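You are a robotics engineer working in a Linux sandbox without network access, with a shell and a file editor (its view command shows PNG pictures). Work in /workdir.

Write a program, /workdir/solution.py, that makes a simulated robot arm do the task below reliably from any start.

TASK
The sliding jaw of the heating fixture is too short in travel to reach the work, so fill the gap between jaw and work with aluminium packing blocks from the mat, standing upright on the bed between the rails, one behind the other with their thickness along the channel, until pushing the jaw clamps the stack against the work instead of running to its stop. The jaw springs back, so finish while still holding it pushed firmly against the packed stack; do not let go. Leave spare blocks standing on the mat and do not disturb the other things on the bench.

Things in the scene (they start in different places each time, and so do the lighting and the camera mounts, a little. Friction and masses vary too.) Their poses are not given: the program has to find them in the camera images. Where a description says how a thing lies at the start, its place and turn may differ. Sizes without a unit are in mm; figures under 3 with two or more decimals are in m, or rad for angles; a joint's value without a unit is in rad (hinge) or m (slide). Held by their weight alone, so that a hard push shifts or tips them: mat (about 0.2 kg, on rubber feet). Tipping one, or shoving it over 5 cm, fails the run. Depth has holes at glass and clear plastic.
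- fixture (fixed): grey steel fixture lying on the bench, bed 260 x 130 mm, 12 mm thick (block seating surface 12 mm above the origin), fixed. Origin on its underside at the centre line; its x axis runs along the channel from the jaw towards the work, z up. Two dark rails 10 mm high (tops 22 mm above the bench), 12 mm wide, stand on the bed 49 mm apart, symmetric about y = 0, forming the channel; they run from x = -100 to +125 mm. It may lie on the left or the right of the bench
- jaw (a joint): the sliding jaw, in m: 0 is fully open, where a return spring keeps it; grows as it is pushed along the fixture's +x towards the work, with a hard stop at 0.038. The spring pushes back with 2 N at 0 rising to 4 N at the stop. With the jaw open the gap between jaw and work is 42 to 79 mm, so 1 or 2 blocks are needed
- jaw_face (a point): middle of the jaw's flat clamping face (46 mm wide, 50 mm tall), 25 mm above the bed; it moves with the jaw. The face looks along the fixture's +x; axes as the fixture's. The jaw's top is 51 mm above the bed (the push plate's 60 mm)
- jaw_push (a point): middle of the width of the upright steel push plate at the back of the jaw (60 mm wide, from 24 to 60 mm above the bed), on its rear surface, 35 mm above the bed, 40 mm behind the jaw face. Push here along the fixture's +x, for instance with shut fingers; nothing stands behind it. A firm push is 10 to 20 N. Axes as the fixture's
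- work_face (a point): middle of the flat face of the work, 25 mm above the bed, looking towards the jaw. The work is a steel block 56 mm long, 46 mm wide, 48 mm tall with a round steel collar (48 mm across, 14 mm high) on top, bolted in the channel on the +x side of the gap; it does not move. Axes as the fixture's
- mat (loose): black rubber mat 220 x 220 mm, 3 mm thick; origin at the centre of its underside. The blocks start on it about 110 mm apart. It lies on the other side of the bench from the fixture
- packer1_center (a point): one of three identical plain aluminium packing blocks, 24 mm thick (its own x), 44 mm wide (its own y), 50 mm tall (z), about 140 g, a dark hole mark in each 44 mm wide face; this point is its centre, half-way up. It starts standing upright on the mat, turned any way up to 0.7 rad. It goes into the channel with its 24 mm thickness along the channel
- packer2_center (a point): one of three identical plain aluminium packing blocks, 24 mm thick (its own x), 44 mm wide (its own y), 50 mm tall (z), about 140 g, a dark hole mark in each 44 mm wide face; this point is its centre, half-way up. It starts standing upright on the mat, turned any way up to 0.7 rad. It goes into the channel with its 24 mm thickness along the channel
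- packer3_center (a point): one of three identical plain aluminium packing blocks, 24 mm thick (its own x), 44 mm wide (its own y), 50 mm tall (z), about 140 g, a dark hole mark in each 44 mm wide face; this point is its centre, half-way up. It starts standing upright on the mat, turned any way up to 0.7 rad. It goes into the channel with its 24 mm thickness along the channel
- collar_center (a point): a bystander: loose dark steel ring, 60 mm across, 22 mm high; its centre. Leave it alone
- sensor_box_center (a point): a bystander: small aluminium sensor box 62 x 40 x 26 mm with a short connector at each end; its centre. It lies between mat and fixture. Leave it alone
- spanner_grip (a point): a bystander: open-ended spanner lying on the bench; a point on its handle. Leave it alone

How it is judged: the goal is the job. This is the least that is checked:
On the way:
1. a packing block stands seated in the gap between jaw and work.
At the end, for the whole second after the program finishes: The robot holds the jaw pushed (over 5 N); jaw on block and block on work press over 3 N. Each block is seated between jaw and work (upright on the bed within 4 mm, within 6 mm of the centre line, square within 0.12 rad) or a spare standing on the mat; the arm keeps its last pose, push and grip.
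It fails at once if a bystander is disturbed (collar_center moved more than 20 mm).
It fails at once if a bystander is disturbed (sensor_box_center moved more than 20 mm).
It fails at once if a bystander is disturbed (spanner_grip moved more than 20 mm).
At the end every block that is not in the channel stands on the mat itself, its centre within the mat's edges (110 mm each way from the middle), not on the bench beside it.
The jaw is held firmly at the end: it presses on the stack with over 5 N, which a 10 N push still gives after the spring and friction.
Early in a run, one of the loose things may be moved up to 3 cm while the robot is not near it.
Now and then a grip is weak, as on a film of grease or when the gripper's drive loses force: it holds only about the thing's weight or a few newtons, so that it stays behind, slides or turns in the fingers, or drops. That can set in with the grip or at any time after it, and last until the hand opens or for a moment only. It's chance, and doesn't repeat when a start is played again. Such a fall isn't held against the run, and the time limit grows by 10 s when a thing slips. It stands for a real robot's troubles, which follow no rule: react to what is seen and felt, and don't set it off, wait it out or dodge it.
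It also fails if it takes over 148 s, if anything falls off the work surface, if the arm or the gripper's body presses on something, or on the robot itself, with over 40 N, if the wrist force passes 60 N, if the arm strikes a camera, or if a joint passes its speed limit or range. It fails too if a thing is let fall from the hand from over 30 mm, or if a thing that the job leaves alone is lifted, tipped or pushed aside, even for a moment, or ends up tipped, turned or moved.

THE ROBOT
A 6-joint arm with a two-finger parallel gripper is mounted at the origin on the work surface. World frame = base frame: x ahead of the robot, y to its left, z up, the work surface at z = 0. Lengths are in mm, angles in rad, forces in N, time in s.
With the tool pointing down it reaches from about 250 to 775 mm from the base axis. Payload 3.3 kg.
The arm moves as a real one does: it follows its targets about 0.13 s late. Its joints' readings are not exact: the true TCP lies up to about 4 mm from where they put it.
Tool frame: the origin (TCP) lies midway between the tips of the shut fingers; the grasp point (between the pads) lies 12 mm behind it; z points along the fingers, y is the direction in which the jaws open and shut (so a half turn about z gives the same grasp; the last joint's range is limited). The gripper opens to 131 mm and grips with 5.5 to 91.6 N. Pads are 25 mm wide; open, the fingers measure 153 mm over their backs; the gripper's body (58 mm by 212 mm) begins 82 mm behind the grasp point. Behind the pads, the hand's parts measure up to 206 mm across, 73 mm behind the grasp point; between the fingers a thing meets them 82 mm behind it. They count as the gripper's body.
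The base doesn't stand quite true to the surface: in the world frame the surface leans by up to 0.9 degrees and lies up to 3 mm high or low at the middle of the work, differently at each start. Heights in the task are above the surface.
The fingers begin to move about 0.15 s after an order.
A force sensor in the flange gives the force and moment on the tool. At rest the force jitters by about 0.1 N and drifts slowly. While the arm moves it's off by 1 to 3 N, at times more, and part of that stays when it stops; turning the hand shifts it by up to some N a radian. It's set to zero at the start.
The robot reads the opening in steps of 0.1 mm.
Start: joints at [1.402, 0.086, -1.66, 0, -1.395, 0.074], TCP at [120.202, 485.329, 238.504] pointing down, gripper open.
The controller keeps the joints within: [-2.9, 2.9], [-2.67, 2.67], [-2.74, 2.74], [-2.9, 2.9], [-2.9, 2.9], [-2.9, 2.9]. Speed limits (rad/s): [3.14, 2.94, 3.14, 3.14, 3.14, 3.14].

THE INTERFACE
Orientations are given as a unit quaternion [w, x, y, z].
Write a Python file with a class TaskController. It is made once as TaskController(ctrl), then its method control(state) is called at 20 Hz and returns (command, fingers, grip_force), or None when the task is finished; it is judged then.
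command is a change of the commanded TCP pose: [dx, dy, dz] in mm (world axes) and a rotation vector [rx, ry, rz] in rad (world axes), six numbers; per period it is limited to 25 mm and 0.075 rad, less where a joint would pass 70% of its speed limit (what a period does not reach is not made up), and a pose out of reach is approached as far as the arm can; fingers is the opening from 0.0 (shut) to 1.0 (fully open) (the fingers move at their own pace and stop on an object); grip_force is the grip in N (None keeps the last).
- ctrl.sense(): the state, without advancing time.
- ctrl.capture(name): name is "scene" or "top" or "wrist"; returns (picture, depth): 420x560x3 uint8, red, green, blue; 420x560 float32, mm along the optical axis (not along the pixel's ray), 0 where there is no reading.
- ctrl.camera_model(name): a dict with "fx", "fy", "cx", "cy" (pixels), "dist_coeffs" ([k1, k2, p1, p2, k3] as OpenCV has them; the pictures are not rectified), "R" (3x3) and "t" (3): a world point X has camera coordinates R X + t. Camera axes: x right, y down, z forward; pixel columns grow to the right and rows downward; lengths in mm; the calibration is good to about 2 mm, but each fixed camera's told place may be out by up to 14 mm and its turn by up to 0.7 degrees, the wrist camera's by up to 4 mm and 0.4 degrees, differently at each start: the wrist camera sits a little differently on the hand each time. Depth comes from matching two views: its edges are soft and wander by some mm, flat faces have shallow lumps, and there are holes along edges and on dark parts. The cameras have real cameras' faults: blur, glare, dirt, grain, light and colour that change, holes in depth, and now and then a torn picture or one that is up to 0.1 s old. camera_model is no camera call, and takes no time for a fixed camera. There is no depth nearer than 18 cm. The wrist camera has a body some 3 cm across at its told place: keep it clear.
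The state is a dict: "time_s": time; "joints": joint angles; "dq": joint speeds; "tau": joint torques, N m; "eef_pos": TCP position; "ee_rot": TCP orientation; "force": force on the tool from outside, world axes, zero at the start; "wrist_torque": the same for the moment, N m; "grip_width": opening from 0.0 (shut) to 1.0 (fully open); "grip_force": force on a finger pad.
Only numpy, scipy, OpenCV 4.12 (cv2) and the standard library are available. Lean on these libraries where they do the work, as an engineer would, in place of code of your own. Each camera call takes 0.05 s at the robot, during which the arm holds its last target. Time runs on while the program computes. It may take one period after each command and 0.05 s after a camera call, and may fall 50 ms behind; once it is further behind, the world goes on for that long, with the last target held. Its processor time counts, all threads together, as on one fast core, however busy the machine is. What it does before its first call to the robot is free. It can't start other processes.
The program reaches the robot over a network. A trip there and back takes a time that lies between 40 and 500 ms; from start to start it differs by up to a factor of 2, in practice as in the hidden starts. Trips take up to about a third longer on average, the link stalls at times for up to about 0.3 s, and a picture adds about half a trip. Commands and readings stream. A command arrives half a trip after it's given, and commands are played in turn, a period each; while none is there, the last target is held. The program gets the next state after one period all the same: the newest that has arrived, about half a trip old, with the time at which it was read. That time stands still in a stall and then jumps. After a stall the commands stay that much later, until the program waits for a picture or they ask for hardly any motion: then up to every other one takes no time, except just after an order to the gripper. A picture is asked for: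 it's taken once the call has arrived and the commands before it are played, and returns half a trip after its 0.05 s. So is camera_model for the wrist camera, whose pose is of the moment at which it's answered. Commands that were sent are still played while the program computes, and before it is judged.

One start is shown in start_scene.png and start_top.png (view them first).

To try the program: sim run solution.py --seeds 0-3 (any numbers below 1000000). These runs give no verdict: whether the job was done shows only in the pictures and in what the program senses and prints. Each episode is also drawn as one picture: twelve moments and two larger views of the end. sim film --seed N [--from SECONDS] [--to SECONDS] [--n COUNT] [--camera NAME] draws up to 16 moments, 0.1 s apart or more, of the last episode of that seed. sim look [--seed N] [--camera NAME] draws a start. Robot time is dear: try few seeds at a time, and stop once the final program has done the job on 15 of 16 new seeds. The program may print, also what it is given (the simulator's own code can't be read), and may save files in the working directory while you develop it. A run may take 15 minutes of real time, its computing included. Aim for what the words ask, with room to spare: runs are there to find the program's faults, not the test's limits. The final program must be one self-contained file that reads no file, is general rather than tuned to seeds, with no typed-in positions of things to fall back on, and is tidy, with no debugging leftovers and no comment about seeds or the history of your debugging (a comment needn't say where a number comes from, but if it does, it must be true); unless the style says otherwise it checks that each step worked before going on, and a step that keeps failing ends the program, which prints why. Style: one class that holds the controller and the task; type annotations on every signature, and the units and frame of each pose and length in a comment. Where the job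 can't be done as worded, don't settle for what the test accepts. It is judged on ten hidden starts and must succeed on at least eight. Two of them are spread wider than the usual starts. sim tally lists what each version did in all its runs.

```bash
cd /workdir; ls -la; sim --help; nproc; python3 -V
```

View /workdir/start_scene.png

View /workdir/start_top.png

```text
total 548
drwxr-xr-x  3 agent agent   4096 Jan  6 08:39 .
drwxr-xr-x 23 root  root    4096 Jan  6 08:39 ..
drwxr-xr-x  2 agent agent   4096 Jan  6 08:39 pics
-rw-r--r--  1 agent agent 339385 Jan  1  1970 start_scene.png
-rw-r--r--  1 agent agent 208619 Jan  1  1970 start_top.png
usage: sim [-h] {run,look,film,tally} ...

positional arguments:
  {run,look,film,tally}

options:
  -h, --help            show this help message and exit
4
Python 3.13.15
```

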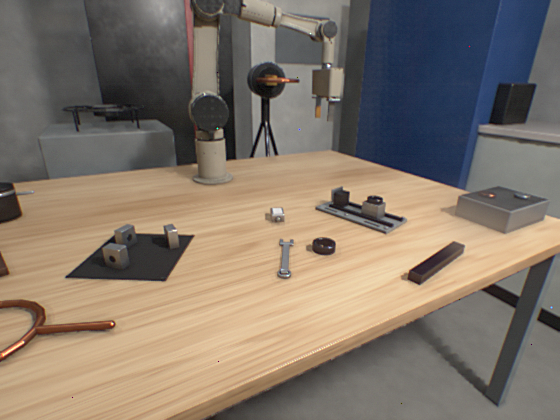

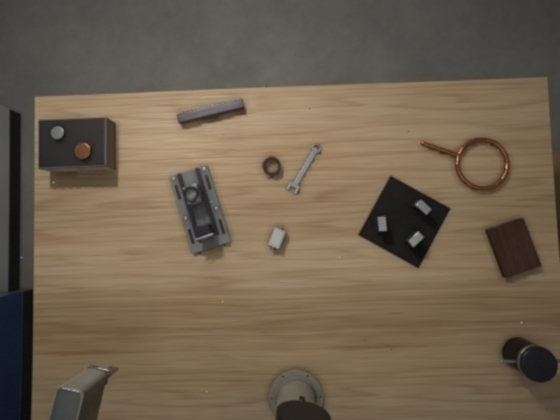

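```bash
cd /workdir; for c in run look film tally; do sim $c --help; done; ls pics; for s in 1 2 3 4 5 6; do sim look --seed $s --camera top; done; python3 -c "import cv2,scipy,numpy;print(cv2.__version__,scipy.__version__,numpy.__version__)"; python3 -c "import matplotlib"
```

```text
usage: sim run [-h] [--seeds SEEDS] [--film] program

positional arguments:
  program

options:
  -h, --help     show this help message and exit
  --seeds SEEDS
  --film
usage: sim look [-h] [--seed SEED] [--camera CAMERA]

options:
  -h, --help       show this help message and exit
  --seed SEED
  --camera CAMERA
usage: sim film [-h] [--seed SEED] [--from START] [--to STOP] [--n N]
                [--camera CAMERA]

options:
  -h, --help       show this help message and exit
  --seed SEED
  --from START
  --to STOP
  --n N
  --camera CAMERA
usage: sim tally [-h] [program]

positional arguments:
  program

options:
  -h, --help  show this help message and exit
picture: /workdir/pics/look_1.png
picture: /workdir/pics/look_2.png
picture: /workdir/pics/look_3.png
picture: /workdir/pics/look_4.png
picture: /workdir/pics/look_5.png
picture: /workdir/pics/look_6.png
4.12.0 1.16.1 2.3.5
Traceback (most recent call last):
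  File "<string>", line 1, in <module>
    import matplotlib
ModuleNotFoundError: No module named 'matplotlib'
```

```bash
cd /workdir; for s in 7 8 9 10 11 12; do sim look --seed $s --camera top; done; python3 -c "
import cv2,numpy as np
im=[cv2.imread(f'pics/look_{i}.png') for i in range(1,13)]
print(im[0].shape)
cv2.imwrite('m.png',np.vstack([np.hstack(im[i:i+3]) for i in range(0,12,3)]))"
```

View /workdir/m.png

```text
picture: /workdir/pics/look_7.png
picture: /workdir/pics/look_8.png
picture: /workdir/pics/look_9.png
picture: /workdir/pics/look_10.png
picture: /workdir/pics/look_11.png
picture: /workdir/pics/look_12.png
(420, 560, 3)
```

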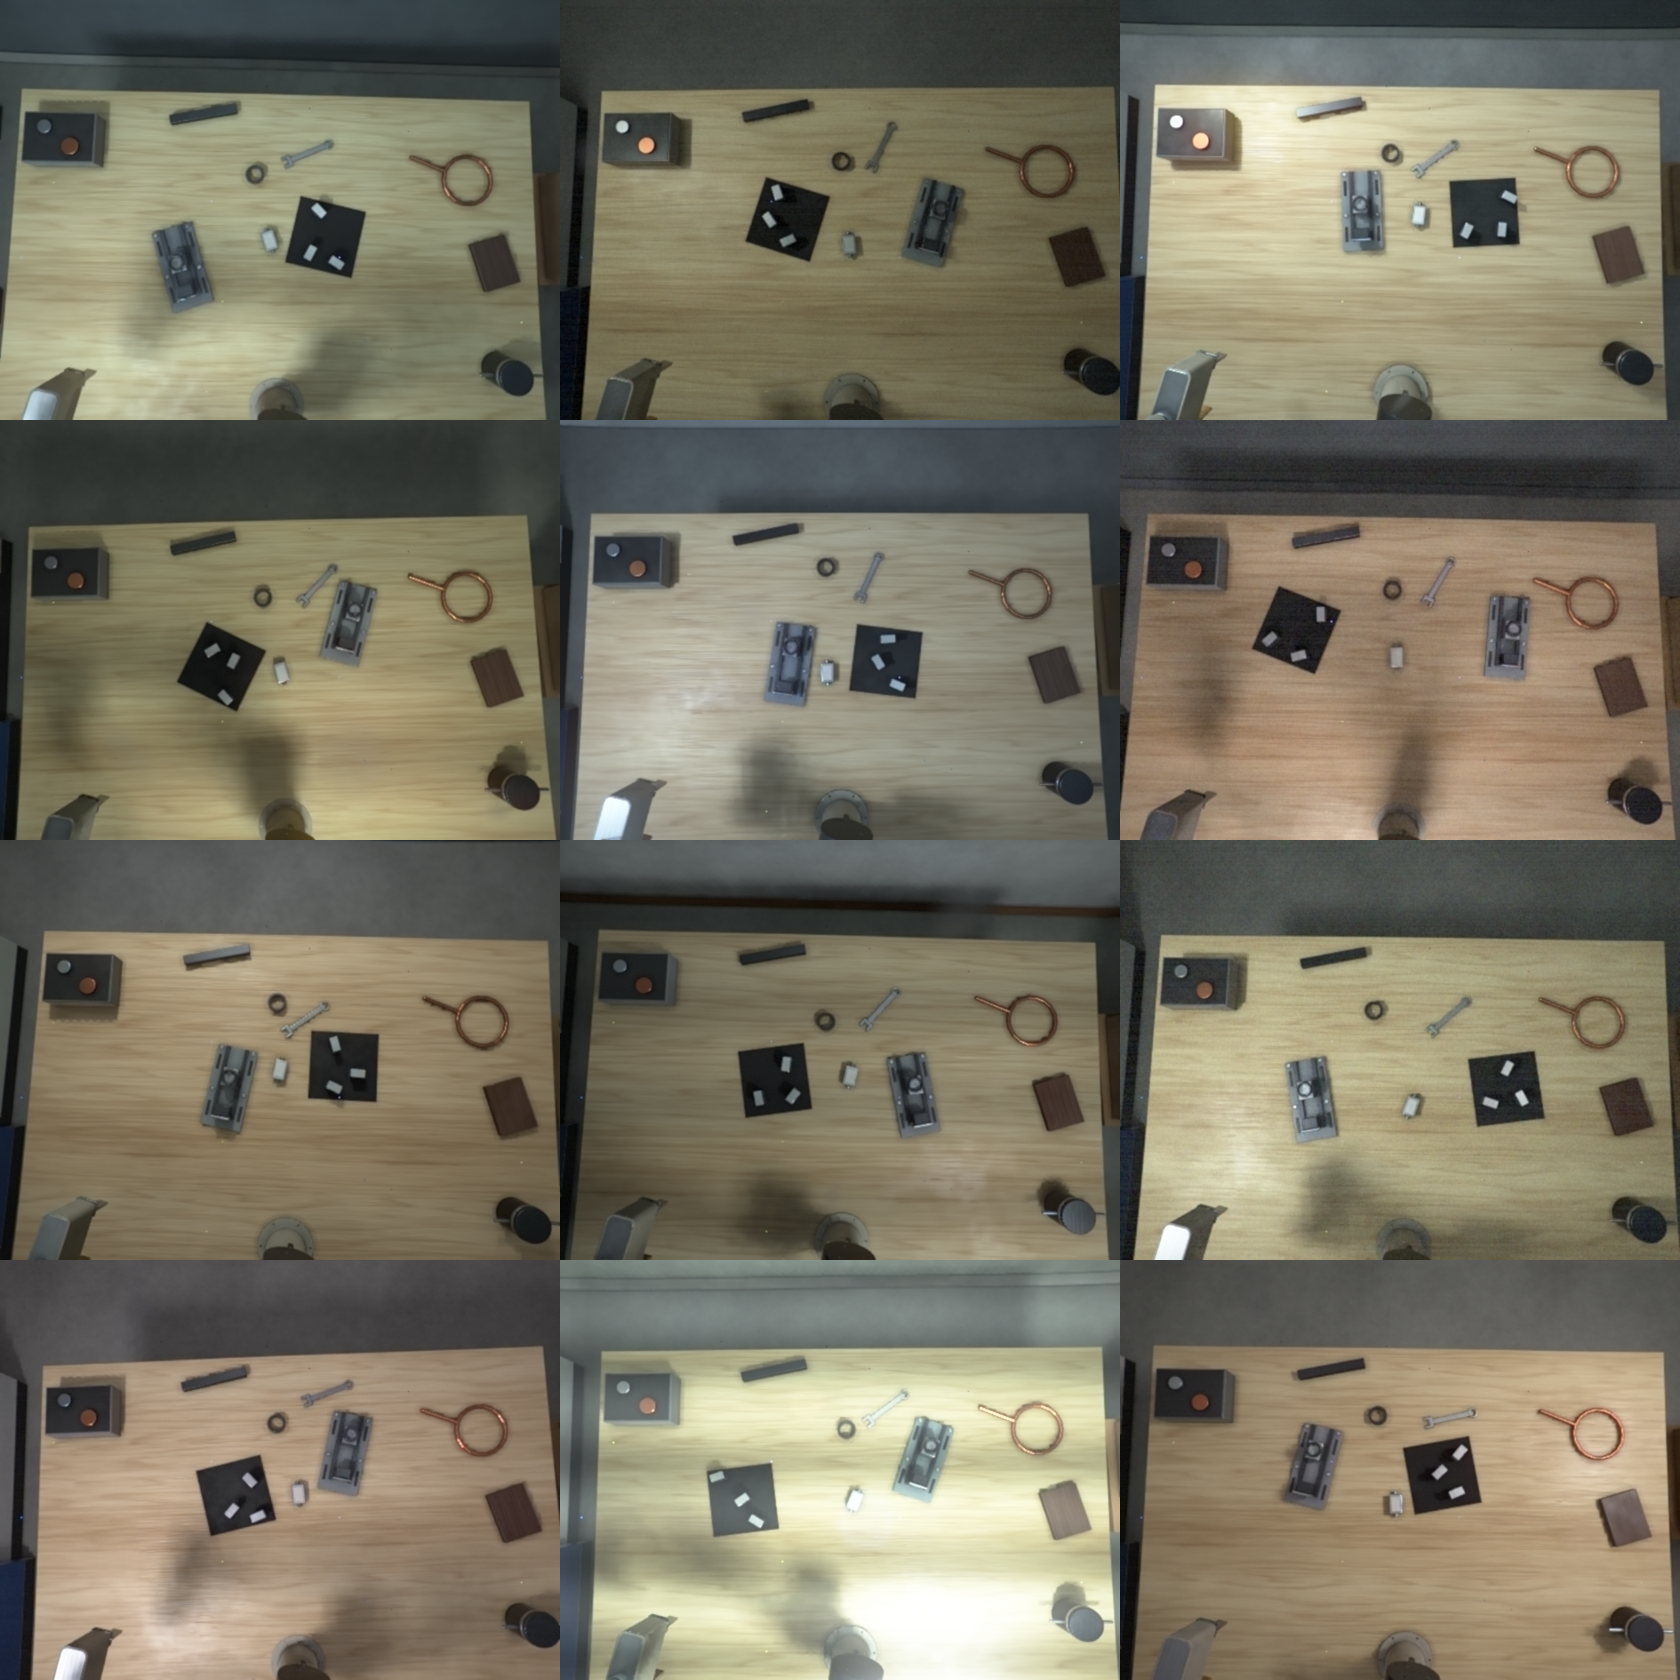

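```bash
cd /workdir; mkdir -p d; cat > probe0.py <<'E'
import numpy as np, pickle, time, os
class TaskController:
    def __init__(s, ctrl):
        s.c=ctrl; s.n=0
    def control(s, st):
        s.n+=1
        if s.n==1:
            print(st)
            out={}
            for n in ['top','scene','wrist']:
                out[n]=(*s.c.capture(n), s.c.camera_model(n)); print(n,out[n][2], s.c.sense()['time_s'])
            out['st']=st
            pickle.dump(out,open(f'd/p0_{int(time.time()*1000)}.pk','wb'))
        if s.n>3: return None
        return np.zeros(6),1.0,20
E
sim run probe0.py --seeds 0-3; ls d
```

```text
seed 0: ran (3.78 s)
  peaks (forces smoothed over 0.04 s; joint_speed as a share of its limit): {'wrist_N': 0.03, 'joint_speed': 0.0}
  printed:
    {'time_s': 0.0, 'joints': array([ 1.40198503e+00,  8.64894408e-02, -1.66075892e+00,  1.17494165e-04,
           -1.39519476e+00,  7.39597391e-02]), 'dq': array([ 0.00051679, -0.00038703, -0.0020516 , -0.00041719,  0.00013929,
           -0.00037648]), 'tau': array([-6.84334490e-03, -2.87048652e+01,  2.29512269e+01, -9.64781400e-01,
           -4.38466375e-02,  1.70733158e-03]), 'eef_pos': array([120.13336516, 485.1238825 , 238.09098581]), 'ee_rot': array([ 2.43303875e-04,  7.87531925e-01,  6.16273707e-01, -3.53519076e-04]), 'force': array([0., 0., 0.]), 'wrist_torque': array([-7.9998681e-05, -1.1256070e-03,  6.8089138e-04]), 'grip_force': 0.0, 'grip_width': 1.0002744320780608}
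    top {'fx': 372.64500000000004, 'fy': 372.64500000000004, 'cx': 279.5, 'cy': 209.5, 'dist_coeffs': array([-0.05,  0.06,  0.  ,  0.  ,  0.  ]), 'R': array([[ 0.00539998, -0.99993811, -0.00972715],
           [-0.99679372, -0.00460594, -0.07988156],
           [ 0.07983181,  0.01012732, -0.9967569 ]]), 't': array([  10.76708951,  609.83943965, 1171.11867939])} 0.4
    scene {'fx': 321.71999999999997, 'fy': 321.71999999999997, 'cx': 279.5, 'cy': 209.5, 'dist_coeffs': array([0., 0., 0., 0., 0.]), 'R': array([[ 0.48431597,  0.87474445,  0.0161302 ],
           [ 0.32418655, -0.16230561, -0.93196565],
           [-0.81261376,  0.45659505, -0.36218758]]), 't': array([-294.41787719, -130.5978531 , 1416.57843511])} 0.9917
    wrist {'fx': 378.34999999999997, 'fy': 378.175, 'cx': 280.375, 'cy': 209.85, 'dist_coeffs': array([-0.028 ,  0.0185,  0.    ,  0.    ,  0.    ]), 'R': array([[ 9.70657403e-01, -2.40466633e-01, -5.88646713e-05],
           [-2.33509433e-01, -9.42632664e-01,  2.38572850e-01],
           [-5.74242977e-02, -2.31558757e-01, -9.71124602e-01]]), 't': array([  2.05572906, 454.33220685, 545.6682473 ])} 1.9167
seed 1: ran (3.7 s)
  peaks (forces smoothed over 0.04 s; joint_speed as a share of its limit): {'wrist_N': 0.04, 'joint_speed': 0.0}
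  printed:
    {'time_s': 0.0, 'joints': array([ 1.40200965e+00,  8.65017330e-02, -1.66078764e+00,  1.03376692e-04,
           -1.39519450e+00,  7.40092386e-02]), 'dq': array([-1.52290484e-04,  1.38532981e-04, -1.56084505e-03,  6.16612874e-05,
            1.91126006e-03,  1.34832061e-03]), 'tau': array([-2.85053446e-01, -2.21668742e+01,  1.90954620e+01, -1.00242239e+00,
            2.00973894e-03,  3.92837082e-03]), 'eef_pos': array([120.12406647, 485.11353659, 238.07221784]), 'ee_rot': array([ 2.62166452e-04,  7.87538824e-01,  6.16264877e-01, -3.63906906e-04]), 'force': array([0., 0., 0.]), 'wrist_torque': array([0.01304643, 0.00869712, 0.00491604]), 'grip_force': 0.0, 'grip_width': 1.0002744320780608}
    top {'fx': 372.64500000000004, 'fy': 372.64500000000004, 'cx': 279.5, 'cy': 209.5, 'dist_coeffs': array([-0.05,  0.06,  0.  ,  0.  ,  0.  ]), 'R': array([[ 0.01488235, -0.99967677,  0.02061227],
           [-0.9973311 , -0.01631479, -0.0711653 ],
           [ 0.07147858, -0.01949815, -0.99725154]]), 't': array([   4.28624769,  602.15602717, 1150.47090939])} 0.375
    scene {'fx': 321.71999999999997, 'fy': 321.71999999999997, 'cx': 279.5, 'cy': 209.5, 'dist_coeffs': array([0., 0., 0., 0., 0.]), 'R': array([[ 0.48800792,  0.87257522, -0.02146532],
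           [ 0.33153708, -0.20805705, -0.92021488],
           [-0.80742271,  0.4419556 , -0.39082453]]), 't': array([-305.22869235, -169.46980338, 1391.1122844 ])} 0.9583
    wrist {'fx': 378.34999999999997, 'fy': 378.175, 'cx': 280.375, 'cy': 209.85, 'dist_coeffs': array([-0.028 ,  0.0185,  0.    ,  0.    ,  0.    ]), 'R': array([[ 9.70658718e-01, -2.40461327e-01, -6.32089911e-05],
           [-2.33503075e-01, -9.42633389e-01,  2.38576209e-01],
           [-5.74279346e-02, -2.31561317e-01, -9.71123776e-01]]), 't': array([  2.05928386, 454.32767853, 545.67088167])} 1.8833
seed 2: ran (3.62 s)
  peaks (forces smoothed over 0.04 s; joint_speed as a share of its limit): {'wrist_N': 0.03, 'joint_speed': 0.0}
  printed:
    {'time_s': 0.0, 'joints': array([ 1.40202710e+00,  8.65096506e-02, -1.66077270e+00,  1.14725265e-04,
           -1.39520854e+00,  7.40244280e-02]), 'dq': array([-0.00043014, -0.00069349,  0.00065077,  0.00066097,  0.00095013,
           -0.00090042]), 'tau': array([ 6.06875094e-02, -2.25745845e+01,  2.29318288e+01, -9.55654814e-01,
           -4.99228461e-02, -3.09937362e-03]), 'eef_pos': array([120.11195319, 485.11739802, 238.07465433]), 'ee_rot': array([ 2.60400662e-04,  7.87538738e-01,  6.16264985e-01, -3.70257835e-04]), 'force': array([0., 0., 0.]), 'wrist_torque': array([-0.00020028,  0.00189536,  0.00142928]), 'grip_force': 0.0, 'grip_width': 1.0002744320780608}
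    top {'fx': 372.64500000000004, 'fy': 372.64500000000004, 'cx': 279.5, 'cy': 209.5, 'dist_coeffs': array([-0.05,  0.06,  0.  ,  0.  ,  0.  ]), 'R': array([[ 0.00124446, -0.99906521, -0.04321062],
           [-0.9965699 ,  0.00233647, -0.08272227],
           [ 0.08274591,  0.04316535, -0.99563541]]), 't': array([  41.75788633,  602.54616572, 1151.56241244])} 0.3667
    scene {'fx': 321.71999999999997, 'fy': 321.71999999999997, 'cx': 279.5, 'cy': 209.5, 'dist_coeffs': array([0., 0., 0., 0., 0.]), 'R': array([[ 0.49237103,  0.86980547,  0.03176802],
           [ 0.32404592, -0.14931344, -0.93418399],
           [-0.80781496,  0.47025943, -0.35537453]]), 't': array([-325.43496792, -123.48660652, 1367.45296111])} 0.8917
    wrist {'fx': 378.34999999999997, 'fy': 378.175, 'cx': 280.375, 'cy': 209.85, 'dist_coeffs': array([-0.028 ,  0.0185,  0.    ,  0.    ,  0.    ]), 'R': array([[ 9.70657064e-01, -2.40468003e-01, -5.76912738e-05],
           [-2.33510976e-01, -9.42632033e-01,  2.38573836e-01],
           [-5.74237555e-02, -2.31559908e-01, -9.71124359e-01]]), 't': array([  2.05462057, 454.33039356, 545.67000883])} 1.7833
seed 3: ran (3.44 s)
  peaks (forces smoothed over 0.04 s; joint_speed as a share of its limit): {'wrist_N': 0.03, 'joint_speed': 0.0}
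  printed:
    {'time_s': 0.0, 'joints': array([ 1.40200301e+00,  8.65031735e-02, -1.66079380e+00,  1.07401204e-04,
           -1.39516492e+00,  7.39995688e-02]), 'dq': array([-0.00083579,  0.00077932, -0.00022918,  0.00062848,  0.00055956,
           -0.00108863]), 'tau': array([ 3.32879842e-01, -2.86622079e+01,  1.90276776e+01, -9.06240512e-01,
           -3.38636680e-02, -6.11333558e-04]), 'eef_pos': array([120.12719408, 485.12041757, 238.06843032]), 'ee_rot': array([ 2.53302380e-04,  7.87538111e-01,  6.16265797e-01, -3.57109808e-04]), 'force': array([0., 0., 0.]), 'wrist_torque': array([-0.01027073,  0.00160868,  0.00782963]), 'grip_force': 0.0, 'grip_width': 1.0002744320780608}
    top {'fx': 372.64500000000004, 'fy': 372.64500000000004, 'cx': 279.5, 'cy': 209.5, 'dist_coeffs': array([-0.05,  0.06,  0.  ,  0.  ,  0.  ]), 'R': array([[ 0.01529305, -0.99987019, -0.00507145],
           [-0.99836392, -0.01499013, -0.05517952],
           [ 0.05509634,  0.00590702, -0.99846357]]), 't': array([  -6.9414203 ,  584.76881969, 1196.50942782])} 0.375
    scene {'fx': 321.71999999999997, 'fy': 321.71999999999997, 'cx': 279.5, 'cy': 209.5, 'dist_coeffs': array([0., 0., 0., 0., 0.]), 'R': array([[ 0.46934539,  0.88299578,  0.00577518],
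           [ 0.32854149, -0.16855392, -0.92932775],
           [-0.81961906,  0.43807308, -0.36921075]]), 't': array([-290.97189415, -132.68053519, 1390.39074038])} 0.8583
    wrist {'fx': 378.34999999999997, 'fy': 378.175, 'cx': 280.375, 'cy': 209.85, 'dist_coeffs': array([-0.028 ,  0.0185,  0.    ,  0.    ,  0.    ]), 'R': array([[ 9.70655759e-01, -2.40473273e-01, -5.26469852e-05],
           [-2.33517213e-01, -9.42630278e-01,  2.38574664e-01],
           [-5.74204570e-02, -2.31561578e-01, -9.71124156e-01]]), 't': array([  2.05133129, 454.33015745, 545.66875792])} 1.6917
seed 0 drawn, picture: /workdir/pics/film_4_0.png
seed 1 drawn, picture: /workdir/pics/film_4_1.png
seed 2 drawn, picture: /workdir/pics/film_4_2.png
seed 3 drawn, picture: /workdir/pics/film_4_3.png
4 run
p0_1799224878506.pk
p0_1799224878643.pk
p0_1799224878712.pk
p0_1799224880009.pk
```

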